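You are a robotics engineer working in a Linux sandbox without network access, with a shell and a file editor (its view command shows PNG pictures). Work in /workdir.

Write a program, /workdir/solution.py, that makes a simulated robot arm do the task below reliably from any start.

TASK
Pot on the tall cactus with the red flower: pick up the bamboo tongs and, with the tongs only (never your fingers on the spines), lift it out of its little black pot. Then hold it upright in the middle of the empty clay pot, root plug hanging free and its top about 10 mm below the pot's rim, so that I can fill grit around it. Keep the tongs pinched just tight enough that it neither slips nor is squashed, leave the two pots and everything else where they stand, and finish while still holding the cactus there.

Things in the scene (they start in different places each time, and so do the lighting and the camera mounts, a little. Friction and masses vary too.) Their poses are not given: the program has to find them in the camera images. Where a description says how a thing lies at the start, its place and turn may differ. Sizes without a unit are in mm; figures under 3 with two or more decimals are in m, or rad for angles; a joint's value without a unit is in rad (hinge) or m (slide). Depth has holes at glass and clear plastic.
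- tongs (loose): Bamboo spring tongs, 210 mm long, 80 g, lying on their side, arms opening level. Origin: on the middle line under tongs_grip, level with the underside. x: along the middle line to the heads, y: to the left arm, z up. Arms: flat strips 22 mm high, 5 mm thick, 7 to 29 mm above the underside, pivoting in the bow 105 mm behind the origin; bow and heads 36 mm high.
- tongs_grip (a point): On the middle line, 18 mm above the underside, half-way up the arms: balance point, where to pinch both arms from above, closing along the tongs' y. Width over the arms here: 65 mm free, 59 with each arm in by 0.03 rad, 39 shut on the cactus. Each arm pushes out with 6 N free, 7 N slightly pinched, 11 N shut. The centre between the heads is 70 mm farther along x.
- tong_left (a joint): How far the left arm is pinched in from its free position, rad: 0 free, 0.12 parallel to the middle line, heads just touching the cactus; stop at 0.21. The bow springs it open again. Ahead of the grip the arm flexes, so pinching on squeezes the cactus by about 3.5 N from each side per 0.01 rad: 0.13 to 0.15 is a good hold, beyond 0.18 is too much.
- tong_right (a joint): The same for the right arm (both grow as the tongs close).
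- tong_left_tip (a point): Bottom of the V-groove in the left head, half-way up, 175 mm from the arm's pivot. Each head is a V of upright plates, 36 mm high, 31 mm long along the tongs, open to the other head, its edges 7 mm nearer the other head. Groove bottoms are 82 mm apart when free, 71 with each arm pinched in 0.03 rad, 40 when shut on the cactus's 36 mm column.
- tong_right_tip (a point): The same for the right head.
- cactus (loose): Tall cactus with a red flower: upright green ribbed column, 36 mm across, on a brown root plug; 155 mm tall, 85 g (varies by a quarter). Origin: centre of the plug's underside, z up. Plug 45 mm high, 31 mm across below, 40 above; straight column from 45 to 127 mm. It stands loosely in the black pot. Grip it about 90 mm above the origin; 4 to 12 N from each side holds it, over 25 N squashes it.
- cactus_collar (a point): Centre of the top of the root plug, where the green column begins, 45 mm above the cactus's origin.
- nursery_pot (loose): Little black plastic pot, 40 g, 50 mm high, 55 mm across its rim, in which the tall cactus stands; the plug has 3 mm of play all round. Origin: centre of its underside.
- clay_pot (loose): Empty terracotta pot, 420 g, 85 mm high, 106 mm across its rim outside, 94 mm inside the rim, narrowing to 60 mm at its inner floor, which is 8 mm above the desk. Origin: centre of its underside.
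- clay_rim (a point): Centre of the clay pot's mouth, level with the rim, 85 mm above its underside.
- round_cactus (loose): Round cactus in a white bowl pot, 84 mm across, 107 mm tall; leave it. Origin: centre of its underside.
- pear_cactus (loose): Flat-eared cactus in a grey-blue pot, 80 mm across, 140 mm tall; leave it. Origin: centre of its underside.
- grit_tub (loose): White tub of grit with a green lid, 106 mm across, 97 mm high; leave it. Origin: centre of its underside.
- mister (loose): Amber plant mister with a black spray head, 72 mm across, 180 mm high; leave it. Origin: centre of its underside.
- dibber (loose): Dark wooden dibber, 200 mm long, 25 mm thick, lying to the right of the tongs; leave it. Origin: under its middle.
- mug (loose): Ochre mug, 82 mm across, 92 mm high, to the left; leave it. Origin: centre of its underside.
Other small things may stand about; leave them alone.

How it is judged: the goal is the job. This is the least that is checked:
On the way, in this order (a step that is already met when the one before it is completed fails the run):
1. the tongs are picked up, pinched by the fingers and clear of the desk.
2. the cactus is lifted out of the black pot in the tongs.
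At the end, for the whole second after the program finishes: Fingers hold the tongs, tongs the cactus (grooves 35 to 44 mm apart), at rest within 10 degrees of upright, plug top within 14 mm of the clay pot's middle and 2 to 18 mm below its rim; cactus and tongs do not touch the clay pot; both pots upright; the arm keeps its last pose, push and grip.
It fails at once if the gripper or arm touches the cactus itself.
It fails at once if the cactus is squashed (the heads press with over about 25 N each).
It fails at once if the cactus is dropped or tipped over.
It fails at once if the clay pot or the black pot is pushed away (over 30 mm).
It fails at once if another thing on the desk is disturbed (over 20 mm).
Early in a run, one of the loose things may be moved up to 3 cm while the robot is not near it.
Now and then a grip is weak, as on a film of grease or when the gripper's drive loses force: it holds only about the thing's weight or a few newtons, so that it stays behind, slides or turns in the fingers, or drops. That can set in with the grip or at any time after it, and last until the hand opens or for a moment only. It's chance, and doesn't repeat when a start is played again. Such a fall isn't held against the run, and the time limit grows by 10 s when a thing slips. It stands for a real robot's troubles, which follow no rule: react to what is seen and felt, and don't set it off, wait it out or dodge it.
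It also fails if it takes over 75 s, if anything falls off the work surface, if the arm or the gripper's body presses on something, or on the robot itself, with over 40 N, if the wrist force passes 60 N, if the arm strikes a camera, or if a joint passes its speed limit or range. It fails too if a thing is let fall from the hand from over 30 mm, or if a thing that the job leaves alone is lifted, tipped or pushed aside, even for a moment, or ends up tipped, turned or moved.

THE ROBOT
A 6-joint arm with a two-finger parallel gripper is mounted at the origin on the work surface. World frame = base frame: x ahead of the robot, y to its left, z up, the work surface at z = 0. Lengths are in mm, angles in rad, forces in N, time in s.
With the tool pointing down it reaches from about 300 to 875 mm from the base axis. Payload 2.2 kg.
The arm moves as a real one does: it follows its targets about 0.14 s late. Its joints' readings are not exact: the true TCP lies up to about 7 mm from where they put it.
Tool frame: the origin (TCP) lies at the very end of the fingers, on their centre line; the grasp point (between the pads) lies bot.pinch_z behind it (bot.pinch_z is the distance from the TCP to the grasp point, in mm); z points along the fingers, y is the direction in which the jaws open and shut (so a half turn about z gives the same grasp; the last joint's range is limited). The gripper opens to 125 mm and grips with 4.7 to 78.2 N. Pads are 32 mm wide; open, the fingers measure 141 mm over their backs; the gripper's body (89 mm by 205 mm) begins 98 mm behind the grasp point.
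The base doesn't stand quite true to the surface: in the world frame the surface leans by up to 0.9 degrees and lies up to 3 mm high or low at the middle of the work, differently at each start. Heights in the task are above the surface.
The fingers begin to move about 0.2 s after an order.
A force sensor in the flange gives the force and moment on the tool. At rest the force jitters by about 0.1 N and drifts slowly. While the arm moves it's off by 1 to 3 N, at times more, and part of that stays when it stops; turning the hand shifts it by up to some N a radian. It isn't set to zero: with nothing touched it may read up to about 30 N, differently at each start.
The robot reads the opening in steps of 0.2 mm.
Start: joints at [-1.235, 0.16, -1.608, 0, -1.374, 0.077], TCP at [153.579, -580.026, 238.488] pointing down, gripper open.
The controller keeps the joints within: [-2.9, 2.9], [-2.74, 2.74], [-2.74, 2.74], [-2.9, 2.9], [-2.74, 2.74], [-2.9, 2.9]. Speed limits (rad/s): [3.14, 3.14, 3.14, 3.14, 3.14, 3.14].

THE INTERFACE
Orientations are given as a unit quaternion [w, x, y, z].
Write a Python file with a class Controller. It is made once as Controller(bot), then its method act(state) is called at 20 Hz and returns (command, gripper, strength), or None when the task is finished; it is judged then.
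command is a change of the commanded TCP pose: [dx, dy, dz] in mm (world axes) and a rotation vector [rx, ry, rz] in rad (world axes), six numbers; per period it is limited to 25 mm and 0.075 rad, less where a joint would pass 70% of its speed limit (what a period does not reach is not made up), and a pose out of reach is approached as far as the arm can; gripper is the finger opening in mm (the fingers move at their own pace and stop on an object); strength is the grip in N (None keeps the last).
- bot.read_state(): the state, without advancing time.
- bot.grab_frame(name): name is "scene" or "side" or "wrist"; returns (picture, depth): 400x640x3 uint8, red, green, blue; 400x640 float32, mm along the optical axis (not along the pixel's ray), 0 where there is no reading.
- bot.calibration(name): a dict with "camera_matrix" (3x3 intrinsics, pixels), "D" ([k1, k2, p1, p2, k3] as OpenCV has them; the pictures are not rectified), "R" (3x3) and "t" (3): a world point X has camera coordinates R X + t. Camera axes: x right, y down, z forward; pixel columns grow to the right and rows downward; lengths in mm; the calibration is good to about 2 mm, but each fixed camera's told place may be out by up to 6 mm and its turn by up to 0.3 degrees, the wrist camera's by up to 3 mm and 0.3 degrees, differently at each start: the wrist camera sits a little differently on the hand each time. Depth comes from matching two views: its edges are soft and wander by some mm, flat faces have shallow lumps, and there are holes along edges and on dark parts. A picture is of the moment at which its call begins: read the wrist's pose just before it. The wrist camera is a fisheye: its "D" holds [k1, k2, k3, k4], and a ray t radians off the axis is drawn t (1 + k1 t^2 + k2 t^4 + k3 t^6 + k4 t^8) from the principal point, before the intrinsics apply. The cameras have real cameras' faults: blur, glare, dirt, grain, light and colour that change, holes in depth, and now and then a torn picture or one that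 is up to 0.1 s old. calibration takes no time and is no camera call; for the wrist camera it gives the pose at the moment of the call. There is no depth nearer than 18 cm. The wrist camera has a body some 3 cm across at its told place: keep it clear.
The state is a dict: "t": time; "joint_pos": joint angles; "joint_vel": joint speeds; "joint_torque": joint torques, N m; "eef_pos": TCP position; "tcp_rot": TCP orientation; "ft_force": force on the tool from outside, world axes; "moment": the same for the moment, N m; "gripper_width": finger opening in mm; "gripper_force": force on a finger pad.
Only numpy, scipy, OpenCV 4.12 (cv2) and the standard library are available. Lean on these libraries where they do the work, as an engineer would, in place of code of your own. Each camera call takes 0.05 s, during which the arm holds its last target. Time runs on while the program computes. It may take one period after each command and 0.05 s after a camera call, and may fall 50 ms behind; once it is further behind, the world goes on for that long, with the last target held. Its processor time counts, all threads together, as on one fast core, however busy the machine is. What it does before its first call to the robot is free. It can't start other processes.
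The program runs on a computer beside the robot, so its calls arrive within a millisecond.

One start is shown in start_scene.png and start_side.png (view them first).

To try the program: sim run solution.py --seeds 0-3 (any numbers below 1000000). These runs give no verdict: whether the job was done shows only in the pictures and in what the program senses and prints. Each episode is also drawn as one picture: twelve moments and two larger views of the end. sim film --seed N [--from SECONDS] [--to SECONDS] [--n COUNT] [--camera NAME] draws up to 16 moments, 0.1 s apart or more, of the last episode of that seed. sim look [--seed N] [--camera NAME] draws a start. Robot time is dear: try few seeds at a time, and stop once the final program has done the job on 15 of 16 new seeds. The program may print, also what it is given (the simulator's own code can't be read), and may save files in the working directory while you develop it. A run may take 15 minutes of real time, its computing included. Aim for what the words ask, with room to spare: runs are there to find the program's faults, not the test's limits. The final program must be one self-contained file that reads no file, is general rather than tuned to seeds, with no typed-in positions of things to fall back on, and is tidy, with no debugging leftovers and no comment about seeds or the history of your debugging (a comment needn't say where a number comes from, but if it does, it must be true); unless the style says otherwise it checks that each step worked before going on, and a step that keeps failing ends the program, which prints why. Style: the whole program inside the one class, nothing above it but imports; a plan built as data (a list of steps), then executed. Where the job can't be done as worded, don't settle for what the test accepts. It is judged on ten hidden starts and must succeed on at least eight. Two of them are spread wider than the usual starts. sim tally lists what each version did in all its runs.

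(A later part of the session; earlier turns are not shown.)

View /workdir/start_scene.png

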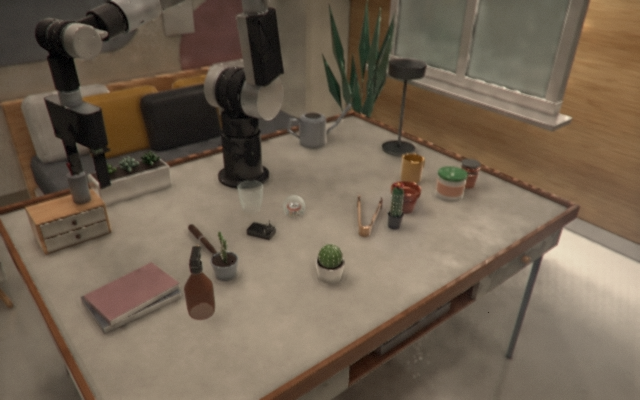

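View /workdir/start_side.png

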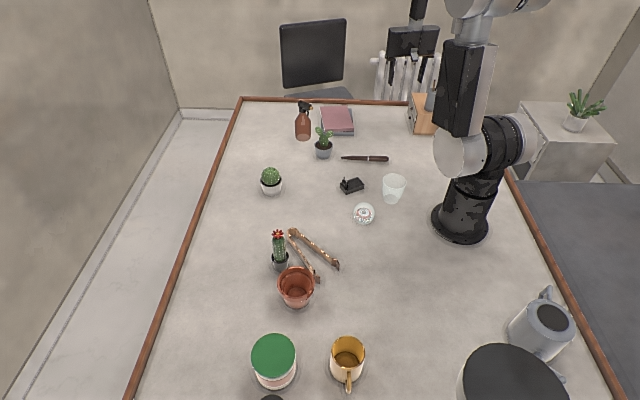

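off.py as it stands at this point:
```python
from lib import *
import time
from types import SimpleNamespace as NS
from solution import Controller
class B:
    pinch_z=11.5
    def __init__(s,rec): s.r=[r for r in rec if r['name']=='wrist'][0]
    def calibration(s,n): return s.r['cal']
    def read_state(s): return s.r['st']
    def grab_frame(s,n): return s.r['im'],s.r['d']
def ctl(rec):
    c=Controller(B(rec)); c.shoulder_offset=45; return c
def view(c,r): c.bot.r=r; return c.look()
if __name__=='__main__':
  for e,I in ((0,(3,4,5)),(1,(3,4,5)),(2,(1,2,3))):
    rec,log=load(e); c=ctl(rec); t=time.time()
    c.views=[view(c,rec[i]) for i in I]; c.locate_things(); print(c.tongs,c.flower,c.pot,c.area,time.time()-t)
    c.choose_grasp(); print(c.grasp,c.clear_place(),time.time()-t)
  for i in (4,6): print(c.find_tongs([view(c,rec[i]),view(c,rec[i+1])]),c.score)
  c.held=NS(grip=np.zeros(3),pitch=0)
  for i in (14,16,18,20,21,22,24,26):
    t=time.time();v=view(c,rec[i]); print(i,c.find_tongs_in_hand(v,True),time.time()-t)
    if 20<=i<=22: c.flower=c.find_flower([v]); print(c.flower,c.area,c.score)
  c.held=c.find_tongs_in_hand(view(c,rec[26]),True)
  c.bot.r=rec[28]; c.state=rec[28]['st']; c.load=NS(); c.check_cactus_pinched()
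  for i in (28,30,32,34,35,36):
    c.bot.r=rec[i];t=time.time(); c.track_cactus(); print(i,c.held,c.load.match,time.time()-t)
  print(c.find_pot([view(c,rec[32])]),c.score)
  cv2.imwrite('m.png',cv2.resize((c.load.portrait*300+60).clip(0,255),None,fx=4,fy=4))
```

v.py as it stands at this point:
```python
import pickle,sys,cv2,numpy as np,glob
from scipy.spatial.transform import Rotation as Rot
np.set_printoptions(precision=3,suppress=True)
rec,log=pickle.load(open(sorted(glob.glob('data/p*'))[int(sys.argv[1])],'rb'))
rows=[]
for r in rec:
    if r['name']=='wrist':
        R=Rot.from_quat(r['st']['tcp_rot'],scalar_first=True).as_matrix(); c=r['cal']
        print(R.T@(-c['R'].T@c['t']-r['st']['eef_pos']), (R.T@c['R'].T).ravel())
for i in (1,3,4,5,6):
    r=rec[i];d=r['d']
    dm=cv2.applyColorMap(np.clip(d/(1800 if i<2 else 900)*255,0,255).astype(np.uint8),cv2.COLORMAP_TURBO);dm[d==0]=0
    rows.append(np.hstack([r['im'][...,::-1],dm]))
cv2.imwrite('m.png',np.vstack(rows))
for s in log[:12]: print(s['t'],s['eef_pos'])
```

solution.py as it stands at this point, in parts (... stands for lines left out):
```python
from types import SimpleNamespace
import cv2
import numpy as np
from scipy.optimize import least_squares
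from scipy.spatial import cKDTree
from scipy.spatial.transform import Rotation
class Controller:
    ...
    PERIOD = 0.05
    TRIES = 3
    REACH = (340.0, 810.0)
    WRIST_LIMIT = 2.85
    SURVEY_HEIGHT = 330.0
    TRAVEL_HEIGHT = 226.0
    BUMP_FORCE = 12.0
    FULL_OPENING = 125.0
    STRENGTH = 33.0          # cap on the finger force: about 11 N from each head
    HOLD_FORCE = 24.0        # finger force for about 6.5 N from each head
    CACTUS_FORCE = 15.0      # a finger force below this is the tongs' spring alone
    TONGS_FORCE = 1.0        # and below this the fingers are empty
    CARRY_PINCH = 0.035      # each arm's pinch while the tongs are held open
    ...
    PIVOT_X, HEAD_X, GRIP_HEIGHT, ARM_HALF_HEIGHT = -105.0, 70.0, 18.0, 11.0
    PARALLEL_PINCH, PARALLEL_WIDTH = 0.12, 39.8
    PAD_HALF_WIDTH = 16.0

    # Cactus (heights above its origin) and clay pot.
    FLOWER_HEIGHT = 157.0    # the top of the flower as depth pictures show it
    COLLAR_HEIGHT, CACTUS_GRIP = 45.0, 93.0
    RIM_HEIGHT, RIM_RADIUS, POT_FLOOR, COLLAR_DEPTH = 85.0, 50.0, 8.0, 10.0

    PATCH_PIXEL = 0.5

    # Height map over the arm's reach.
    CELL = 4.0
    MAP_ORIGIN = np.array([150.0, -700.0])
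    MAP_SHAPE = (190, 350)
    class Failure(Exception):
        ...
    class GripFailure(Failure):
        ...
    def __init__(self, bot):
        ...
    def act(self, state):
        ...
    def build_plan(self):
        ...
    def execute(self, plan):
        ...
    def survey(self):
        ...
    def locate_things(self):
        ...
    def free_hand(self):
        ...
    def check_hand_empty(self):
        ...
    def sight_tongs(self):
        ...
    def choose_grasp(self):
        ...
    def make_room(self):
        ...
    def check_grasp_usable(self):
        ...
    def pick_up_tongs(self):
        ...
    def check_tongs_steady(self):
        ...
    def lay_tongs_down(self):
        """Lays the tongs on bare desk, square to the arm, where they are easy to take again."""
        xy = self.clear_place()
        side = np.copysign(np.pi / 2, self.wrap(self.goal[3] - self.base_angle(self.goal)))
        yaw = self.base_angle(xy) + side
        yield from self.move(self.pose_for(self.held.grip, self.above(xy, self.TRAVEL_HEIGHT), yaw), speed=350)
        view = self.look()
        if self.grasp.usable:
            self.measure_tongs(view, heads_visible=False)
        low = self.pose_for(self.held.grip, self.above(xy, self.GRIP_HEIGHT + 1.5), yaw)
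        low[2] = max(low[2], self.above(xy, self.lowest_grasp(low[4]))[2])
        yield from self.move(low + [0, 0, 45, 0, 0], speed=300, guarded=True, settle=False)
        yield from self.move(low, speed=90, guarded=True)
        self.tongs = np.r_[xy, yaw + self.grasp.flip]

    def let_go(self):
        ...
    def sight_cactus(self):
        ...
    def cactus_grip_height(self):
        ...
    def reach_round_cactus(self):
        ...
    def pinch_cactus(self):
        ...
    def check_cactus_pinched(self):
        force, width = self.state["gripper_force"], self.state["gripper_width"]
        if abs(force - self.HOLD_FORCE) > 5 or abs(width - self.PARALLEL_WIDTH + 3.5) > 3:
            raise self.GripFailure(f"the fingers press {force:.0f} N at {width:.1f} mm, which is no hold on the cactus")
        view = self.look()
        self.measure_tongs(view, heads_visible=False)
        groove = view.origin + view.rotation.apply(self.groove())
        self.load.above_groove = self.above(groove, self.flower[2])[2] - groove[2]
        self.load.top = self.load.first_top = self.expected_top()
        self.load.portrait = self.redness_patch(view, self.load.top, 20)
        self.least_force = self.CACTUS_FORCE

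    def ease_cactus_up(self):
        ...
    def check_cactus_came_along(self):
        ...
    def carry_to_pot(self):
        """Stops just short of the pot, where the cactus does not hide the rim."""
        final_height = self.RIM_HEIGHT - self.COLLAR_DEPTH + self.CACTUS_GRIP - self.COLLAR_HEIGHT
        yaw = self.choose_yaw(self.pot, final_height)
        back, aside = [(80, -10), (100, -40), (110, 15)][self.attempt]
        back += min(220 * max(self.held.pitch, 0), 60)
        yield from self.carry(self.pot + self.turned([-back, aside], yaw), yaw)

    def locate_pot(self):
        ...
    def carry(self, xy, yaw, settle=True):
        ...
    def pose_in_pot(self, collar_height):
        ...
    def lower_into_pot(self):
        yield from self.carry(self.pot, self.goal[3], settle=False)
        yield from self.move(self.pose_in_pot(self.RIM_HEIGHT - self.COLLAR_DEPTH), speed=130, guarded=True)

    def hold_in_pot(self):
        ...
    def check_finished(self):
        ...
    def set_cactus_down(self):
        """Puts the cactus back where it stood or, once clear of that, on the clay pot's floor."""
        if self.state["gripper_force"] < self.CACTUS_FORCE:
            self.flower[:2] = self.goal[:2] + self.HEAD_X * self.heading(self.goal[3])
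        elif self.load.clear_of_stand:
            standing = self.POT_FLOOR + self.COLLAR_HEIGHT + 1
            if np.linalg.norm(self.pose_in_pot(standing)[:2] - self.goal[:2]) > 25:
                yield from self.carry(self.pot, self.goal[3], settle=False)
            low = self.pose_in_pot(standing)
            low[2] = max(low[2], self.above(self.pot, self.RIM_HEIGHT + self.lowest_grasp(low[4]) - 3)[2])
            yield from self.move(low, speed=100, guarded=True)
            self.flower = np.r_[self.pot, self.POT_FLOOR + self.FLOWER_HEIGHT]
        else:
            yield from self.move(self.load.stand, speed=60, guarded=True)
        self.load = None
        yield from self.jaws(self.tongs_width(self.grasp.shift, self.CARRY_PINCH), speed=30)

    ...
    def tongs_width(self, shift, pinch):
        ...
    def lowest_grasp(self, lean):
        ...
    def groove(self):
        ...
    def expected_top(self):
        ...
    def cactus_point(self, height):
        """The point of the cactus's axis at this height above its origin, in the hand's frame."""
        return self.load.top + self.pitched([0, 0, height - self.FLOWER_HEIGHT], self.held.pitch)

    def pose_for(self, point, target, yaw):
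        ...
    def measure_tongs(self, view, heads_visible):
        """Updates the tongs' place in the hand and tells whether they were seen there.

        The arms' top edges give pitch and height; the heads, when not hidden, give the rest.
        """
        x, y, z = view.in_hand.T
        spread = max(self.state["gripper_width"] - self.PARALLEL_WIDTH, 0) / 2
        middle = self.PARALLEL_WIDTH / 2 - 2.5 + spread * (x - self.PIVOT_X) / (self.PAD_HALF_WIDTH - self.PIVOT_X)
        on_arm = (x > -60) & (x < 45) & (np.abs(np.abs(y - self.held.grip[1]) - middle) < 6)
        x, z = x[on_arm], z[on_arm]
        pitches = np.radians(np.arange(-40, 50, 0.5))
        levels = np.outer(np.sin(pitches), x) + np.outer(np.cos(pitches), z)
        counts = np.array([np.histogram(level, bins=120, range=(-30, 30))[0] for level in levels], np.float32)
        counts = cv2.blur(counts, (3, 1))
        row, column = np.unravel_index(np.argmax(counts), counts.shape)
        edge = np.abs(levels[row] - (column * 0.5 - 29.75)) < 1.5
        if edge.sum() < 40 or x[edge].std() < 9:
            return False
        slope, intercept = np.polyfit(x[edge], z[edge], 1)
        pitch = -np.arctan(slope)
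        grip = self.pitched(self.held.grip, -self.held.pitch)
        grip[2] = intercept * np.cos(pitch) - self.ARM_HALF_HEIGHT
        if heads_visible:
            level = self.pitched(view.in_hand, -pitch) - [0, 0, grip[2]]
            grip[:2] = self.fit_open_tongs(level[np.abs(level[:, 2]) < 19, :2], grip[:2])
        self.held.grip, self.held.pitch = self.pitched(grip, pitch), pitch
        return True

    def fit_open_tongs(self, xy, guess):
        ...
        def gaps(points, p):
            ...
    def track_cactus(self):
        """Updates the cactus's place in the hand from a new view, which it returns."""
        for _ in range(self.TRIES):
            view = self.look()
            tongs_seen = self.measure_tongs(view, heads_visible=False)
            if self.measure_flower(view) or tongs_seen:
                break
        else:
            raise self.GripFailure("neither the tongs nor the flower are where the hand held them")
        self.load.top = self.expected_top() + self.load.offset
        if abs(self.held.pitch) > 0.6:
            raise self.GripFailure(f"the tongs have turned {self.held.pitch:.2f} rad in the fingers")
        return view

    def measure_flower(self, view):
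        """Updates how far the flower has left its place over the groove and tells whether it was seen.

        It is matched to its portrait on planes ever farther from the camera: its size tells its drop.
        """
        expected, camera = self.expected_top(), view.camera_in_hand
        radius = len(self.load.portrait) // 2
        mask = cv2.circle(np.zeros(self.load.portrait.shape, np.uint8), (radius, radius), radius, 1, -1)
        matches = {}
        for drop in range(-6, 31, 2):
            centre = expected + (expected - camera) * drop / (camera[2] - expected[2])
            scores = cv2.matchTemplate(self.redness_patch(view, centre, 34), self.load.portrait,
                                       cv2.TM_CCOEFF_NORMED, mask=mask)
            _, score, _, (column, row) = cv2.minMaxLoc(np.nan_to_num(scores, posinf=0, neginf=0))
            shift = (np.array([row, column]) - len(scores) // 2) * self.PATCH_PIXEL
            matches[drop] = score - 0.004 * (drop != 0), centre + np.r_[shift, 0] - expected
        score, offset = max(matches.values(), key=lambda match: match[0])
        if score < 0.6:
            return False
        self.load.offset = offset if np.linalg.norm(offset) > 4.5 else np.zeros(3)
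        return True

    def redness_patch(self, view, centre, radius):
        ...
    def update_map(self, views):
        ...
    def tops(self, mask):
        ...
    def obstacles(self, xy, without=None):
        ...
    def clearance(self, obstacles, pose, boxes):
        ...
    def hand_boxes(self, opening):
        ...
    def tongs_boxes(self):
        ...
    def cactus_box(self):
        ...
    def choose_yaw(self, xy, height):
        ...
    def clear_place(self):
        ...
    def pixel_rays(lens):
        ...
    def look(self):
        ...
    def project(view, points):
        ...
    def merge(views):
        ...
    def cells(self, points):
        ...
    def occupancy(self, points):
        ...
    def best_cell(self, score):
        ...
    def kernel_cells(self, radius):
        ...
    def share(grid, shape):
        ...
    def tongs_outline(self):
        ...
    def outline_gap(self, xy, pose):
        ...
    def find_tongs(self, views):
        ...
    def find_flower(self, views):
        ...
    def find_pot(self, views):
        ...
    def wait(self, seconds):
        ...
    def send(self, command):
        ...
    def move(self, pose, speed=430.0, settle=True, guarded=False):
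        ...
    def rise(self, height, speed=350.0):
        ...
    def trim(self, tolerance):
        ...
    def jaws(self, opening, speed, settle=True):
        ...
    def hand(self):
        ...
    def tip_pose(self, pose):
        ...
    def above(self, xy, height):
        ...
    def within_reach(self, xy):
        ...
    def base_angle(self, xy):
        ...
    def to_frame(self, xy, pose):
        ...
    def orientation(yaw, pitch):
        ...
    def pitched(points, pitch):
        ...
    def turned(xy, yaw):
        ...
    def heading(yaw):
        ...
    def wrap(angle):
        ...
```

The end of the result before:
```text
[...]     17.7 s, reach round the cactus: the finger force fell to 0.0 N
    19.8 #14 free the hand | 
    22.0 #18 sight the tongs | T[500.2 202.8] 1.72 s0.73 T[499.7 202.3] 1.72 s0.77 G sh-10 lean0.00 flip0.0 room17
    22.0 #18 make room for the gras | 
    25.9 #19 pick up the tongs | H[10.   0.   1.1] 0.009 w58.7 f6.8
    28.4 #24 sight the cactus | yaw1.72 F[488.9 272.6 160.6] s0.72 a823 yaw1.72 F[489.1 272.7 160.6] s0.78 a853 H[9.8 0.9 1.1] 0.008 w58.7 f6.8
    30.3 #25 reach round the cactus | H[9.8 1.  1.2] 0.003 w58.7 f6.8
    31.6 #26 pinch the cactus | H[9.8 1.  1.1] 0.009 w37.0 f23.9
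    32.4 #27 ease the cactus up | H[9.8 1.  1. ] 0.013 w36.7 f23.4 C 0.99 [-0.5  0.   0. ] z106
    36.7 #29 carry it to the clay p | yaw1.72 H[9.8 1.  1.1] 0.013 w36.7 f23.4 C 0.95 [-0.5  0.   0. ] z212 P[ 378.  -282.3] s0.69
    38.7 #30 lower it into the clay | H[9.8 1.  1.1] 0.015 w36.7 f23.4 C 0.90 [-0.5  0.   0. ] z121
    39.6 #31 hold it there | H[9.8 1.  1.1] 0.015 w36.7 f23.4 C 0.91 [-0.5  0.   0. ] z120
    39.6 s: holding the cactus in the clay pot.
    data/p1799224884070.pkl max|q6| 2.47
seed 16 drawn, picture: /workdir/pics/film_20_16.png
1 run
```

```bash
cd /workdir; python3 - <<'E'
s=open('solution.py').read()
def rep(a,b):
    global s
    assert s.count(a)==1,(s.count(a),a); s=s.replace(a,b)
rep('''        if abs(self.held.pitch) > 0.6:
            raise self.GripFailure(f"the tongs have turned {self.held.pitch:.2f} rad in the fingers")
''','')
rep("np.arange(-40, 50, 0.5)","np.arange(-40, 65, 0.5)")
rep("x[edge].std() < 9","x[edge].std() < 9 * np.cos(pitches[row])")
rep('''        expected, camera = self.expected_top(), view.camera_in_hand
''','''        if abs(self.held.pitch - self.load.portrait_pitch) > 0.4:
            return False
        expected, camera = self.expected_top(), view.camera_in_hand
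''')
rep("        self.load.portrait = self.redness_patch(view, self.load.top, 20)\n","        self.load.portrait, self.load.portrait_pitch = self.redness_patch(view, self.load.top, 20), self.held.pitch\n")
rep('''        final_height = self.RIM_HEIGHT - self.COLLAR_DEPTH + self.CACTUS_GRIP - self.COLLAR_HEIGHT
        yaw = self.choose_yaw(self.pot, final_height)
''','''        yaw = self.choose_yaw(self.pot, self.FINAL_COLLAR + self.CACTUS_GRIP - self.COLLAR_HEIGHT)
''')
rep("    RIM_HEIGHT, RIM_RADIUS, POT_FLOOR, COLLAR_DEPTH = 85.0, 50.0, 8.0, 10.0\n","    RIM_HEIGHT, RIM_RADIUS, POT_FLOOR = 85.0, 50.0, 8.0\n    FINAL_COLLAR = RIM_HEIGHT - 10.0\n")
s=s.replace("self.RIM_HEIGHT - self.COLLAR_DEPTH","self.FINAL_COLLAR")
rep('''            standing = self.POT_FLOOR + self.COLLAR_HEIGHT + 1
            if np.linalg.norm(self.pose_in_pot(standing)[:2] - self.goal[:2]) > 25:
                yield from self.carry(self.pot, self.goal[3], settle=False)
''','''            view = self.look()
            self.measure_tongs(view, heads_visible=False)
            self.measure_flower(view)
            standing = self.POT_FLOOR + self.COLLAR_HEIGHT + 1
            if np.linalg.norm(self.pose_in_pot(standing)[:2] - self.goal[:2]) > 25:
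                yaw = self.choose_yaw(self.pot, self.POT_FLOOR + self.CACTUS_GRIP)
                yield from self.carry(self.pot, yaw, settle=False)
''')
# the top is derived, not stored
rep("        self.load.top = self.load.first_top = self.expected_top()\n","        self.load.first_top = self.expected_top()\n")
rep("self.redness_patch(view, self.load.top, 20), self.held.pitch","self.redness_patch(view, self.load.first_top, 20), self.held.pitch")
rep("        self.load.top = self.expected_top() + self.load.offset\n","")
rep("        return self.load.top + self.pitched([0, 0, height - self.FLOWER_HEIGHT], self.held.pitch)","        return self.expected_top() + self.load.offset + self.pitched([0, 0, height - self.FLOWER_HEIGHT], self.held.pitch)")
s=s.replace("self.load.top","self.cactus_point(self.FLOWER_HEIGHT)")
s=s.replace("creep > 3","creep > 2.5")
open('solution.py','w').write(s)
E
cat > fp.py <<'E'
import subprocess; subprocess.run(['python3','mk.py'])
src=open('dev.py').read().split('\n\nimport pickle')[0]; exec(src); C=Controller
from off import *
def sc(c,f,V):
    try: f(V)
    except c.Failure: pass
    return c.score
for e in range(7,len(glob.glob('data/p*'))):
    rec,log=load(e); c=C(B(rec)); V=[view(c,r) for r in rec[:4]]
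    T=c.find_tongs(V);a=c.score;F=c.find_flower(V);b=c.score;P=c.find_pot(V);d=c.score
    def wo(xy,r): 
        return [NS(points=v.points[k],redness=v.redness[k]) for v in V for k in [np.hypot(*(v.points[:,:2]-xy).T)>r]]
    print(e,'T %.2f/%.2f F %.2f/%.2f P %.2f/%.2f'%(a,sc(c,c.find_tongs,wo(T[:2],160)),b,sc(c,c.find_flower,wo(F[:2],45)),d,sc(c,c.find_pot,wo(P,90))))
print(c.clearance(np.zeros((0,3)),np.zeros(5),c.hand_boxes(60)))
E
python3 fp.py; cat solution.py
```

```text
7 T 0.77/0.33 F 0.65/0.02 P 0.88/0.13
8 T 0.67/0.33 F 0.69/0.02 P 0.77/0.12
9 T 0.48/0.33 F 0.65/0.00 P 0.80/0.11
10 T 0.52/0.32 F 0.64/0.01 P 0.76/0.10
11 T 0.70/0.34 F 0.72/0.00 P 0.73/0.11
12 T 0.85/0.31 F 0.59/0.01 P 0.85/0.13
13 T 0.79/0.32 F 0.70/0.04 P 0.85/0.13
14 T 0.81/0.35 F 0.67/0.00 P 0.78/0.13
15 T 0.76/0.32 F 0.68/0.01 P 0.83/0.15
16 T 0.83/0.31 F 0.67/0.04 P 0.85/0.12
17 T 0.54/0.33 F 0.69/0.01 P 0.84/0.13
18 T 0.76/0.32 F 0.69/0.05 P 0.73/0.13
19 T 0.76/0.31 F 0.69/0.00 P 0.80/0.12
100.0
from types import SimpleNamespace

import cv2
import numpy as np
from scipy.optimize import least_squares
from scipy.spatial import cKDTree
from scipy.spatial.transform import Rotation


class Controller:
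    """Lifts the tall cactus with the tongs and holds it in the middle of the clay pot.

    Units are mm, rad, N and s. A hand pose is [x, y, z, yaw, pitch] of the grasp point. The hand's
    frame has x towards the wrist camera and z up the fingers. Heights are above the desk.
    All seeing is done with the wrist camera, so that its mounting error is common to the tongs,
    the cactus and the pot. Actions are generators that yield one arm command per period.
    """

    PERIOD = 0.05
    TRIES = 3
    REACH = (340.0, 810.0)
    WRIST_LIMIT = 2.85
    SURVEY_HEIGHT = 330.0
    TRAVEL_HEIGHT = 226.0
    BUMP_FORCE = 12.0
    FULL_OPENING = 125.0
    STRENGTH = 33.0          # cap on the finger force: about 11 N from each head
    HOLD_FORCE = 24.0        # finger force for about 6.5 N from each head
    CACTUS_FORCE = 15.0      # a finger force below this is the tongs' spring alone
    TONGS_FORCE = 1.0        # and below this the fingers are empty
    CARRY_PINCH = 0.035      # each arm's pinch while the tongs are held open

    # Tongs, in their own frame with the origin at the grip point.
    PIVOT_X, HEAD_X, GRIP_HEIGHT, ARM_HALF_HEIGHT = -105.0, 70.0, 18.0, 11.0
    PARALLEL_PINCH, PARALLEL_WIDTH = 0.12, 39.8
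    PAD_HALF_WIDTH = 16.0

    # Cactus (heights above its origin) and clay pot.
    FLOWER_HEIGHT = 157.0    # the top of the flower as depth pictures show it
    COLLAR_HEIGHT, CACTUS_GRIP = 45.0, 93.0
    RIM_HEIGHT, RIM_RADIUS, POT_FLOOR = 85.0, 50.0, 8.0
    FINAL_COLLAR = RIM_HEIGHT - 10.0

    PATCH_PIXEL = 0.5

    # Height map over the arm's reach.
    CELL = 4.0
    MAP_ORIGIN = np.array([150.0, -700.0])
    MAP_SHAPE = (190, 350)

    class Failure(Exception):
        """A step did not work."""

    class GripFailure(Failure):
        """Something slipped, was lost or was bumped: the tongs must be taken afresh."""

    def __init__(self, bot):
        self.bot = bot
        self.outline = cKDTree(self.tongs_outline())
        self.rays = self.pixel_rays(bot.calibration("wrist"))
        self.state = bot.read_state()
        origin, rotation = self.hand()
        forward = rotation.apply([1, 0, 0])
        self.goal = np.r_[origin, np.arctan2(forward[1], forward[0]), 0.0]
        self.shoulder_offset = np.hypot(*origin[:2]) * np.sin(
            self.state["joint_pos"][0] - np.arctan2(origin[1], origin[0]))
        self.opening = self.state["gripper_width"]

        self.desk = np.zeros(3)                  # z = desk @ [x, y, 1] near the hand
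        self.heights = np.zeros(self.MAP_SHAPE, np.float32)
        self.seen_desk = np.zeros(self.MAP_SHAPE, bool)
        self.views = []
        self.tongs = None                        # [x, y, yaw] while they lie on the desk
        self.flower = None                       # [x, y, height] of the cactus's top while it stands
        self.pot = None                          # [x, y] of the clay rim
        self.grasp = None                        # the chosen way to take the tongs
        self.held = None                         # the tongs' place and pitch in the hand
        self.load = None                         # the cactus in the hand
        self.least_force = 0.0                   # finger force below which the hold is lost
        self.attempt = 0
        self.script = self.execute(self.build_plan())

    def act(self, state):
        self.state = state
        command = next(self.script, None)
        return None if command is None else (command, self.opening, self.STRENGTH)

    # ------------------------------------------------------------------ plan

    def build_plan(self):
        """Each step is an action, a check of its result, and the step to go back to if either fails."""
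        steps = [
            ("survey the desk", self.survey, self.locate_things, "survey the desk"),
            ("free the hand", self.free_hand, self.check_hand_empty, "free the hand"),
            ("sight the tongs", self.sight_tongs, self.choose_grasp, "survey the desk"),
            ("make room for the grasp", self.make_room, self.check_grasp_usable, "free the hand"),
            ("pick up the tongs", self.pick_up_tongs, self.check_tongs_steady, "free the hand"),
            ("sight the cactus", self.sight_cactus, self.check_tongs_steady, "sight the cactus"),
            ("reach round the cactus", self.reach_round_cactus, self.check_tongs_steady, "free the hand"),
            ("pinch the cactus", self.pinch_cactus, self.check_cactus_pinched, "free the hand"),
            ("ease the cactus up", self.ease_cactus_up, self.check_cactus_came_along, "free the hand"),
            ("carry it to the clay pot", self.carry_to_pot, self.locate_pot, "carry it to the clay pot"),
            ("lower it into the clay pot", self.lower_into_pot, self.track_cactus, "free the hand"),
            ("hold it there", self.hold_in_pot, self.check_finished, "hold it there"),
        ]
        return [SimpleNamespace(name=name, action=action, check=check, back_to=back_to, failures=0)
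                for name, action, check, back_to in steps]

    def execute(self, plan):
        names = [step.name for step in plan]
        index = 0
        while index < len(plan):
            step = plan[index]
            self.attempt = step.failures
            try:
                yield from step.action()
                step.check()
                index += 1
            except self.Failure as failure:
                step.failures += 1
                print(f"{self.state['t']:.1f} s, {step.name}: {failure}")
                if step.failures >= self.TRIES:
                    print(f"Giving up: '{step.name}' failed {step.failures} times.")
                    return
                regrasp = isinstance(failure, self.GripFailure)
                index = names.index("free the hand" if regrasp else step.back_to)
        print(f"{self.state['t']:.1f} s: holding the cactus in the clay pot.")

    # ------------------------------------------------------------------ steps: the tongs

    def survey(self):
        """Looks at the desk from four places on an arc round the base."""
        self.opening = self.FULL_OPENING
        yield from self.rise(self.SURVEY_HEIGHT - 30)
        azimuths = np.linspace(-0.85, 0.55, 4) + 0.1 * self.attempt
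        self.views = []
        for azimuth in azimuths if self.goal[1] < 0 else azimuths[::-1]:
            xy = (480 + [0, -60, 60][self.attempt]) * self.heading(azimuth)
            yield from self.move([*xy, self.SURVEY_HEIGHT, azimuth + 0.1, 0])
            self.views.append(self.look())

    def locate_things(self):
        self.tongs = self.find_tongs(self.views)
        self.flower = self.find_flower(self.views)
        self.pot = self.find_pot(self.views)
        self.update_map(self.views)

    def free_hand(self):
        """Stands the cactus in a pot and lays the tongs on the desk, as far as they are still held."""
        if self.held is None:
            return
        self.least_force = 0.0
        yield from self.wait(0.3)
        if self.load is not None:
            yield from self.set_cactus_down()
        if np.linalg.norm(self.goal[:3] - self.held.taken_at[:3]) < 25:
            yield from self.move(self.held.taken_at, speed=80, guarded=True)
        else:
            yield from self.rise(self.TRAVEL_HEIGHT, speed=200)
            self.tongs = self.goal[[0, 1, 3]]
            if self.state["gripper_force"] > self.TONGS_FORCE:
                yield from self.lay_tongs_down()
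        yield from self.let_go()

    def check_hand_empty(self):
        if self.state["gripper_force"] > self.TONGS_FORCE:
            raise self.Failure("something is still between the fingers")

    def sight_tongs(self):
        """Looks from beside the tongs, which shows their neighbours too, and then from above them."""
        yield from self.rise(self.TRAVEL_HEIGHT)
        self.opening = self.FULL_OPENING
        twist = np.clip(self.wrap(self.tongs[2] - self.base_angle(self.tongs)), -2.6, 2.6)
        for offset in ([-25, -70], [0, 0]):
            xy = self.within_reach(self.tongs[:2] + self.turned(offset, self.base_angle(self.tongs) + twist))
            yield from self.move([*self.above(xy, self.TRAVEL_HEIGHT), self.base_angle(xy) + twist, 0])
            views = [self.look(), self.look()]
            self.tongs = self.find_tongs(views)
            self.update_map(views)

    def choose_grasp(self):
        """Takes the plainest grasp that leaves room round the hand.

        A grasp far from the grip point, or the wrong way round, only serves to move the tongs.
        """
        obstacles = self.obstacles(self.tongs[:2])
        options = []
        for flip in (0.0, np.pi):
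            for shift in (0, -10, 10, -30, -55, -80):
                for lean in (0.0, -0.26, 0.26, -0.55, 0.55):
                    xy = self.tongs[:2] + shift * self.heading(self.tongs[2])
                    twist = self.wrap(self.tongs[2] + flip - self.base_angle(xy))
                    if abs(twist) + 0.3 * abs(lean) > self.WRIST_LIMIT:
                        continue
                    pose = np.r_[xy, self.lowest_grasp(lean), self.base_angle(xy) + twist, lean]
                    opening = self.tongs_width(shift, 0.0) + 17
                    room = self.clearance(obstacles, pose, self.hand_boxes(opening))
                    usable = not flip and shift in (0, -10) and lean in (0.0, -0.26)
                    merit = min(room, 16) - 5 * (not usable) - abs(shift) / 20 - 4 * abs(lean)
                    options.append(SimpleNamespace(pose=pose, shift=shift, flip=flip, opening=opening,
                                                   room=room, usable=usable, merit=merit))
        self.grasp = max(options, key=lambda option: option.merit)
        if self.grasp.room < 3:
            raise self.Failure("there is no room for the hand round the tongs")

    def make_room(self):
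        """Moves hemmed-in or awkwardly turned tongs to a clear part of the desk."""
        if not self.grasp.usable:
            yield from self.pick_up_tongs()
            yield from self.rise(self.TRAVEL_HEIGHT)
            yield from self.lay_tongs_down()
            yield from self.let_go()
            yield from self.sight_tongs()
            self.choose_grasp()

    def check_grasp_usable(self):
        if not self.grasp.usable:
            raise self.Failure("the tongs still cannot be taken at their grip point")

    def pick_up_tongs(self):
        grasp = self.grasp
        low = np.r_[self.above(grasp.pose, grasp.pose[2]), grasp.pose[3:]]
        self.opening = grasp.opening
        yield from self.move([*low[:2], self.goal[2], *low[3:]], settle=False)
        yield from self.move(low + [0, 0, 45, 0, 0], speed=300, guarded=True, settle=False)
        yield from self.move(low, speed=110, guarded=True)
        grip = np.r_[-grasp.shift * np.cos(grasp.flip), 0, self.GRIP_HEIGHT - grasp.pose[2]]
        self.held = SimpleNamespace(grip=self.pitched(grip, -low[4]), pitch=-low[4], taken_at=low)
        yield from self.jaws(self.tongs_width(grasp.shift, self.CARRY_PINCH), speed=60)
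        self.least_force = self.TONGS_FORCE
        yield from self.move(low + [0, 0, 15, 0, 0], speed=80)

    def check_tongs_steady(self):
        grip, pitch = self.held.grip, self.held.pitch
        if not any(self.measure_tongs(self.look(), heads_visible=True) for _ in range(self.TRIES)):
            raise self.GripFailure("the tongs are not to be seen between the fingers")
        slid, turned = np.linalg.norm(self.held.grip - grip), abs(self.held.pitch - pitch)
        if slid > 8 or turned > 0.1 or self.held.grip[2] < -10:
            raise self.GripFailure(f"the tongs slid {slid:.0f} mm and turned {turned:.2f} rad in the fingers")

    def lay_tongs_down(self):
        """Lays the tongs on bare desk, square to the arm, where they are easy to take again."""
        xy = self.clear_place()
        side = np.copysign(np.pi / 2, self.wrap(self.goal[3] - self.base_angle(self.goal)))
        yaw = self.base_angle(xy) + side
        yield from self.move(self.pose_for(self.held.grip, self.above(xy, self.TRAVEL_HEIGHT), yaw), speed=350)
        view = self.look()
        if self.grasp.usable:
            self.measure_tongs(view, heads_visible=False)
        low = self.pose_for(self.held.grip, self.above(xy, self.GRIP_HEIGHT + 1.5), yaw)
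        low[2] = max(low[2], self.above(xy, self.lowest_grasp(low[4]))[2])
        yield from self.move(low + [0, 0, 45, 0, 0], speed=300, guarded=True, settle=False)
        yield from self.move(low, speed=90, guarded=True)
        self.tongs = np.r_[xy, yaw + self.grasp.flip]

    def let_go(self):
        self.held, self.least_force = None, 0.0
        yield from self.jaws(self.grasp.opening, speed=80)
        yield from self.rise(self.TRAVEL_HEIGHT)

    # ------------------------------------------------------------------ steps: the cactus

    def sight_cactus(self):
        """Looks at the flower from just behind the heads, then from nearly over it."""
        yield from self.rise(self.TRAVEL_HEIGHT)
        views = []
        for offset in ([-50, [-10, -45, 15][self.attempt]], [-12, 0]):
            yaw = self.choose_yaw(self.flower[:2], self.cactus_grip_height())
            target = self.above(self.flower[:2] + self.turned(offset, yaw), self.TRAVEL_HEIGHT)
            yield from self.move(self.pose_for(self.groove(), target, yaw))
            views += [self.look(), self.look()]
            self.flower = self.find_flower(views)
            self.update_map(views[-2:])
        if self.flower[2] < self.FLOWER_HEIGHT - 5:
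            raise self.Failure("the cactus is not standing upright")

    def cactus_grip_height(self):
        height = self.flower[2] - self.FLOWER_HEIGHT + self.CACTUS_GRIP
        in_clay_pot = np.linalg.norm(self.flower[:2] - self.pot) < self.RIM_RADIUS
        return max(height, self.RIM_HEIGHT + 22) if in_clay_pot else height

    def reach_round_cactus(self):
        low = self.pose_for(self.groove(), self.above(self.flower, self.cactus_grip_height()), self.goal[3])
        yield from self.move(low + [0, 0, 100, 0, 0], speed=150, settle=False)
        yield from self.move(low, speed=130, guarded=True)

    def pinch_cactus(self):
        """Closes the tongs until the finger force shows the wanted squeeze."""
< truncated lines 303-568 >
...x, 0, 0], self.held.pitch) for x in range(-100, 61, 40)]
        return [(centre - [26, 36, 18], centre + [26, 36, 18]) for centre in centres]

    def cactus_box(self):
        return self.cactus_point(0) - [22, 22, 0], self.cactus_point(0) + [22, 22, self.FLOWER_HEIGHT]

    def choose_yaw(self, xy, height):
        """The direction for the tongs, with their heads at xy and this height, that has room and needs least turning."""
        obstacles = self.obstacles(xy, without=self.flower[:2])
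        if np.linalg.norm(xy - self.pot) < self.RIM_RADIUS:
            obstacles = obstacles[np.hypot(*(obstacles[:, :2] - self.pot).T) > self.RIM_RADIUS + 18]
        boxes = self.hand_boxes(self.opening) + self.tongs_boxes()
        options = []
        for yaw in self.goal[3] + np.arange(-30, 31) * 0.15:
            pose = self.pose_for(self.groove(), np.r_[xy, height], yaw)
            places = [pose[:2], pose[:2] - 130 * self.heading(yaw)]
            if all(self.REACH[0] < np.hypot(*p) < self.REACH[1] and abs(yaw - self.base_angle(p)) < 2.65 for p in places):
                room = self.clearance(obstacles, pose, boxes)
                options.append((min(room, 40) - 6 * abs(yaw - self.goal[3]), room, yaw))
        if not options or max(options)[1] < 5:
            raise self.Failure("there is no way in for the tongs")
        return max(options)[2]

    def clear_place(self):
        """The nearest place where the desk is seen to be bare all round the tongs."""
        bare = cv2.morphologyEx(self.seen_desk.astype(np.uint8), cv2.MORPH_CLOSE, np.ones((3, 3)))
        bare = np.pad(bare & (self.heights == 0), 1).astype(np.uint8)
        room = cv2.distanceTransform(bare, cv2.DIST_L2, 5)[1:-1, 1:-1] * self.CELL
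        xy = self.MAP_ORIGIN + (np.dstack(np.indices(self.MAP_SHAPE)) + 0.5) * self.CELL
        radius = np.linalg.norm(xy, axis=2)
        merit = np.minimum(room, 150) - 0.03 * np.linalg.norm(xy - self.goal[:2], axis=2)
        return self.best_cell(np.where((radius > self.REACH[0] + 50) & (radius < self.REACH[1] - 90), merit, -np.inf))[1]

    # ------------------------------------------------------------------ seeing

    @staticmethod
    def pixel_rays(lens):
        pixels = np.dstack(np.meshgrid(np.arange(640.0), np.arange(400.0))).reshape(-1, 1, 2)
        flat = cv2.fisheye.undistortPoints(pixels, lens["camera_matrix"], lens["D"]).reshape(400, 640, 2)
        return np.dstack([flat, np.ones((400, 640))])

    def look(self):
        """One wrist picture, sorted into bare desk, things standing on it and things in the hand."""
        self.state = self.bot.read_state()
        lens = self.bot.calibration("wrist")
        picture, depth = self.bot.grab_frame("wrist")
        origin, rotation = self.hand()
        valid = (depth > 0) & (np.abs(self.rays[..., :2]).max(axis=2) < 1.6)
        points = (self.rays[valid] * depth[valid, None] - lens["t"]) @ lens["R"]
        camera = -lens["t"] @ lens["R"]
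        distance = np.hypot(*(points[:, :2] - camera[:2]).T)

        flat = np.flatnonzero((distance < 260) & (np.abs(points[:, 2]) < 30))[::3]
        if len(flat) < 300:
            raise self.Failure("the wrist camera does not see the desk")
        basis = np.c_[points[:, :2], np.ones(len(points))]
        self.desk = np.array([0, 0, np.median(points[flat, 2])])
        for tolerance in (15, 8, 5, 4):
            close = flat[np.abs(points[flat, 2] - basis[flat] @ self.desk) < tolerance]
            self.desk = np.linalg.lstsq(basis[close], points[close, 2], rcond=None)[0]

        red, green = (picture[..., k].astype(np.float32) / max(np.median(picture[..., k][valid][close]), 1) for k in (0, 1))
        redness = ((red - green) / (red + green + 0.1)).astype(np.float32)

        local = rotation.inv().apply(points - origin)
        own = (np.abs(local[:, 0]) < 30) & (np.abs(local[:, 1]) < 105) & (local[:, 2] > -30)
        if self.held is not None:
            level = self.pitched(local - self.held.grip, -self.held.pitch)
            own |= (np.abs(level[:, 0]) < 130) & (np.abs(level[:, 1]) < 55) & (level[:, 2] > -34)
        halo = np.zeros(depth.shape, np.uint8)
        halo[valid] = own
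        own = cv2.dilate(halo, np.ones((5, 5)))[valid] > 0
        points[:, 2] -= basis @ self.desk
        cells = (points[:, :2] - self.MAP_ORIGIN) / self.CELL
        mapped = ~own & (distance < 460) & (cells >= 0).all(1) & (cells < self.MAP_SHAPE).all(1)
        raised = mapped & (points[:, 2] > 11) & (points[:, 2] < 260)
        near_hand = (np.abs(local) < [130, 55, 70]).all(1) & (points[:, 2] > 11)
        return SimpleNamespace(
            points=points[raised], redness=redness[valid][raised], bare=points[mapped & (np.abs(points[:, 2]) < 7)],
            in_hand=local[near_hand], redness_picture=redness, depth=depth, desk=self.desk, lens=lens,
            origin=origin, rotation=rotation,
            camera_in_hand=rotation.inv().apply(camera - origin))

    @staticmethod
    def project(view, points):
        """Pixels and depths of world points in a view."""
        seen = points @ view.lens["R"].T + view.lens["t"]
        flat = seen[:, :2] / np.maximum(seen[:, 2:], 1.0)
        pixels = cv2.fisheye.distortPoints(flat[None], view.lens["camera_matrix"], view.lens["D"])
        return pixels[0].astype(np.float32), seen[:, 2]

    @staticmethod
    def merge(views):
        return np.vstack([view.points for view in views]), np.concatenate([view.redness for view in views])

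    def cells(self, points):
        return tuple(((points[:, :2] - self.MAP_ORIGIN) / self.CELL).astype(int).T)

    def occupancy(self, points):
        grid = np.zeros(self.MAP_SHAPE, np.float32)
        grid[self.cells(points)] = 1
        return grid

    def best_cell(self, score):
        cell = np.unravel_index(np.argmax(score), score.shape)
        return score[cell], self.MAP_ORIGIN + (np.array(cell) + 0.5) * self.CELL

    def kernel_cells(self, radius):
        span = np.arange(-round(radius / self.CELL), round(radius / self.CELL) + 1) * self.CELL
        return np.dstack(np.meshgrid(span, span, indexing="ij"))

    @staticmethod
    def share(grid, shape):
        """For every cell, the share of the shape, centred there, that the grid fills."""
        return cv2.filter2D(grid, -1, (shape / shape.sum()).astype(np.float32), borderType=cv2.BORDER_CONSTANT)

    def tongs_outline(self):
        """Points on the middle of the left half of the free tongs, seen from above."""
        corners = np.array([[0, 0], [158, 0], [161, -3], [175, 4], [190, -3]], float)
        arm = np.vstack([np.linspace(a, b, int(4 * np.hypot(*(b - a)))) for a, b in zip(corners, corners[1:])])
        radius = self.PARALLEL_WIDTH / 2 - 2.5
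        bow = radius * self.heading(np.linspace(np.pi / 2, np.pi, 110)).T
        return np.vstack([self.turned(arm, self.PARALLEL_PINCH) + [0, radius], bow]) + [self.PIVOT_X, 0]

    def outline_gap(self, xy, pose):
        along, across = self.to_frame(xy, pose).T
        return np.minimum(self.outline.query(np.c_[along, np.abs(across)], distance_upper_bound=30)[0], 30)

    def find_tongs(self, views):
        """Matches the tongs' outline, at every turn, to what stands as high as they do."""
        points, _ = self.merge(views)
        tall = cv2.dilate(self.occupancy(points[points[:, 2] > 50]), np.ones((3, 3)))
        points = points[(points[:, 2] > 17) & (points[:, 2] < 44)]
        points = points[tall[self.cells(points)] == 0]
        low = self.occupancy(points)
        cells = self.kernel_cells(140)
        gap = self.outline_gap(cells.reshape(-1, 2), np.zeros(3)).reshape(cells.shape[:2])
        line, beside = gap < 4, (gap > 9) & (gap < 18)
        kernel = (line / line.sum() - beside / beside.sum()).astype(np.float32)
        middle = (len(kernel) - 1) / 2
        matches = []
        for degrees in range(0, 360, 4):
            turned = cv2.warpAffine(kernel, cv2.getRotationMatrix2D((middle, middle), degrees, 1), kernel.shape)
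            score, xy = self.best_cell(cv2.filter2D(low, -1, turned, borderType=cv2.BORDER_CONSTANT))
            matches.append((score, *xy, np.radians(degrees)))
        score, *pose = max(matches)
        if score < 0.33:
            raise self.Failure("the tongs are not to be seen lying on the desk")
        for gate in (14, 7):
            near = points[self.outline_gap(points[:, :2], pose) < gate, :2]
            pose = least_squares(lambda p: self.outline_gap(near, p), pose, loss="soft_l1", f_scale=2,
                                 x_scale=[1, 1, 0.01], max_nfev=15).x
        return pose

    def find_flower(self, views):
        """The flower is the one red thing that reaches the tall cactus's height and no higher."""
        points, redness = self.merge(views)
        level = np.abs(points[:, 2] - self.FLOWER_HEIGHT) < 15
        disc = np.linalg.norm(self.kernel_cells(20), axis=2) <= 20
        petals = self.occupancy(points[level & (redness > 0.1)])
        taller = self.occupancy(points[points[:, 2] > self.FLOWER_HEIGHT + 15])
        score, xy = self.best_cell(self.share(petals - taller, disc))
        if score < 0.25:
            raise self.Failure("no upright cactus with a red flower is to be seen")
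        crown = points[level & (np.hypot(*(points[:, :2] - xy).T) < 28)]
        top = np.percentile(crown[:, 2], 90)
        hull = cv2.moments(cv2.convexHull(crown[crown[:, 2] > top - 10, :2].astype(np.float32)))
        if hull["m00"] < 400:
            raise self.Failure("too little of the flower is seen")
        return np.array([hull["m10"] / hull["m00"], hull["m01"] / hull["m00"], top])

    def find_pot(self, views):
        """The clay pot is a reddish ring of the rim's size and height with an open mouth."""
        points, redness = self.merge(views)
        level = np.abs(points[:, 2] - self.RIM_HEIGHT + 1) < 8
        radius = np.linalg.norm(self.kernel_cells(56), axis=2)
        ring = self.share(self.occupancy(points[level & (redness > 0.06)]), np.abs(radius - self.RIM_RADIUS) < 4)
        mouth = self.share(self.occupancy(points[points[:, 2] > self.RIM_HEIGHT - 12]), (radius > 25) & (radius < 40))
        score, xy = self.best_cell(ring - mouth)
        if score < 0.35:
            raise self.Failure("the clay pot is not to be seen")
        for gate in (12, 7):
            rim = points[level & (np.abs(np.hypot(*(points[:, :2] - xy).T) - self.RIM_RADIUS) < gate), :2]
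            xy = least_squares(lambda c: np.hypot(*(rim - c).T) - self.RIM_RADIUS, xy, loss="soft_l1", f_scale=2).x
        return xy

    # ------------------------------------------------------------------ moving

    def wait(self, seconds):
        for _ in range(round(seconds / self.PERIOD)):
            yield from self.send(np.zeros(6))

    def send(self, command):
        """One period's command, watching that the fingers still press on what they hold."""
        before = self.state["gripper_force"]
        yield command
        if max(before, self.state["gripper_force"]) < self.least_force:
            raise self.GripFailure(f"the finger force fell to {self.state['gripper_force']:.1f} N")

    def move(self, pose, speed=430.0, settle=True, guarded=False):
        """A smooth straight move of the grasp point; a guarded one stops when the hand bumps."""
        start, change = self.goal, np.asarray(pose, float) - self.goal
        distance, turn = np.linalg.norm(change[:3]), np.linalg.norm(change[3:])
        seconds = max(1.5 * distance / speed, 1.5 * turn / 1.35, np.sqrt(distance / 280), np.sqrt(turn), 0.1)
        rest_force = np.array(self.state["ft_force"])
        for u in np.linspace(0, 1, int(np.ceil(seconds / self.PERIOD)) + 1)[1:]:
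            tip, rotation = self.tip_pose(self.goal)
            self.goal = start + change * u * u * (3 - 2 * u)
            next_tip, next_rotation = self.tip_pose(self.goal)
            yield from self.send(np.r_[next_tip - tip, (next_rotation * rotation.inv()).as_rotvec()])
            if guarded and np.linalg.norm(self.state["ft_force"] - rest_force) > self.BUMP_FORCE:
                yield from self.move(np.r_[self.hand()[0] + [0, 0, 8], self.goal[3:]])
                raise self.GripFailure("the hand bumped into something")
        if settle:
            yield from self.wait(0.3)
            if not guarded:
                yield from self.trim(3.0)

    def rise(self, height, speed=350.0):
        z = self.above(self.goal, height)[2]
        if z > self.goal[2] + 5:
            yield from self.move([*self.goal[:2], z, *self.goal[3:]], speed, settle=False)

    def trim(self, tolerance):
        """Takes out a standing difference between the goal and the pose the arm reports."""
        tip, wanted = self.tip_pose(self.goal)
        error = np.r_[tip - self.state["eef_pos"], (wanted * self.hand()[1].inv()).as_rotvec()]
        size = max(np.linalg.norm(error[:3]), 150 * np.linalg.norm(error[3:]))
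        if size > tolerance:
            periods = 3 + int(size / 5)
            for _ in range(periods):
                yield from self.send(error / periods)
            yield from self.wait(0.3)

    def jaws(self, opening, speed, settle=True):
        periods = 1 + int(abs(opening - self.opening) / speed / self.PERIOD)
        for self.opening in np.linspace(self.opening, opening, periods + 1)[1:]:
            yield from self.send(np.zeros(6))
        if settle:
            yield from self.wait(0.4)

    # ------------------------------------------------------------------ geometry

    def hand(self):
        """The grasp point and the hand's frame, as the arm reports them."""
        rotation = Rotation.from_quat(self.state["tcp_rot"], scalar_first=True) * Rotation.from_euler("x", np.pi)
        return self.state["eef_pos"] + rotation.apply([0, 0, self.bot.pinch_z]), rotation

    def tip_pose(self, pose):
        rotation = self.orientation(*pose[3:])
        return pose[:3] - rotation.apply([0, 0, self.bot.pinch_z]), rotation

    def above(self, xy, height):
        return np.array([xy[0], xy[1], self.desk @ [xy[0], xy[1], 1] + height])

    def within_reach(self, xy):
        return xy * np.clip(np.hypot(*xy), *self.REACH) / np.hypot(*xy)

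    def base_angle(self, xy):
        return np.arctan2(xy[1], xy[0]) + np.arcsin(self.shoulder_offset / np.hypot(xy[0], xy[1]))

    def to_frame(self, xy, pose):
        return self.turned(xy - pose[:2], -pose[2])

    @staticmethod
    def orientation(yaw, pitch):
        return Rotation.from_euler("ZY", [yaw, pitch])

    @staticmethod
    def pitched(points, pitch):
        return Rotation.from_euler("y", pitch).apply(points)

    @staticmethod
    def turned(xy, yaw):
        return np.asarray(xy) @ np.array([[np.cos(yaw), np.sin(yaw)], [-np.sin(yaw), np.cos(yaw)]])

    @staticmethod
    def heading(yaw):
        return np.array([np.cos(yaw), np.sin(yaw)])

    @staticmethod
    def wrap(angle):
        return (angle + np.pi) % (2 * np.pi) - np.pi
```

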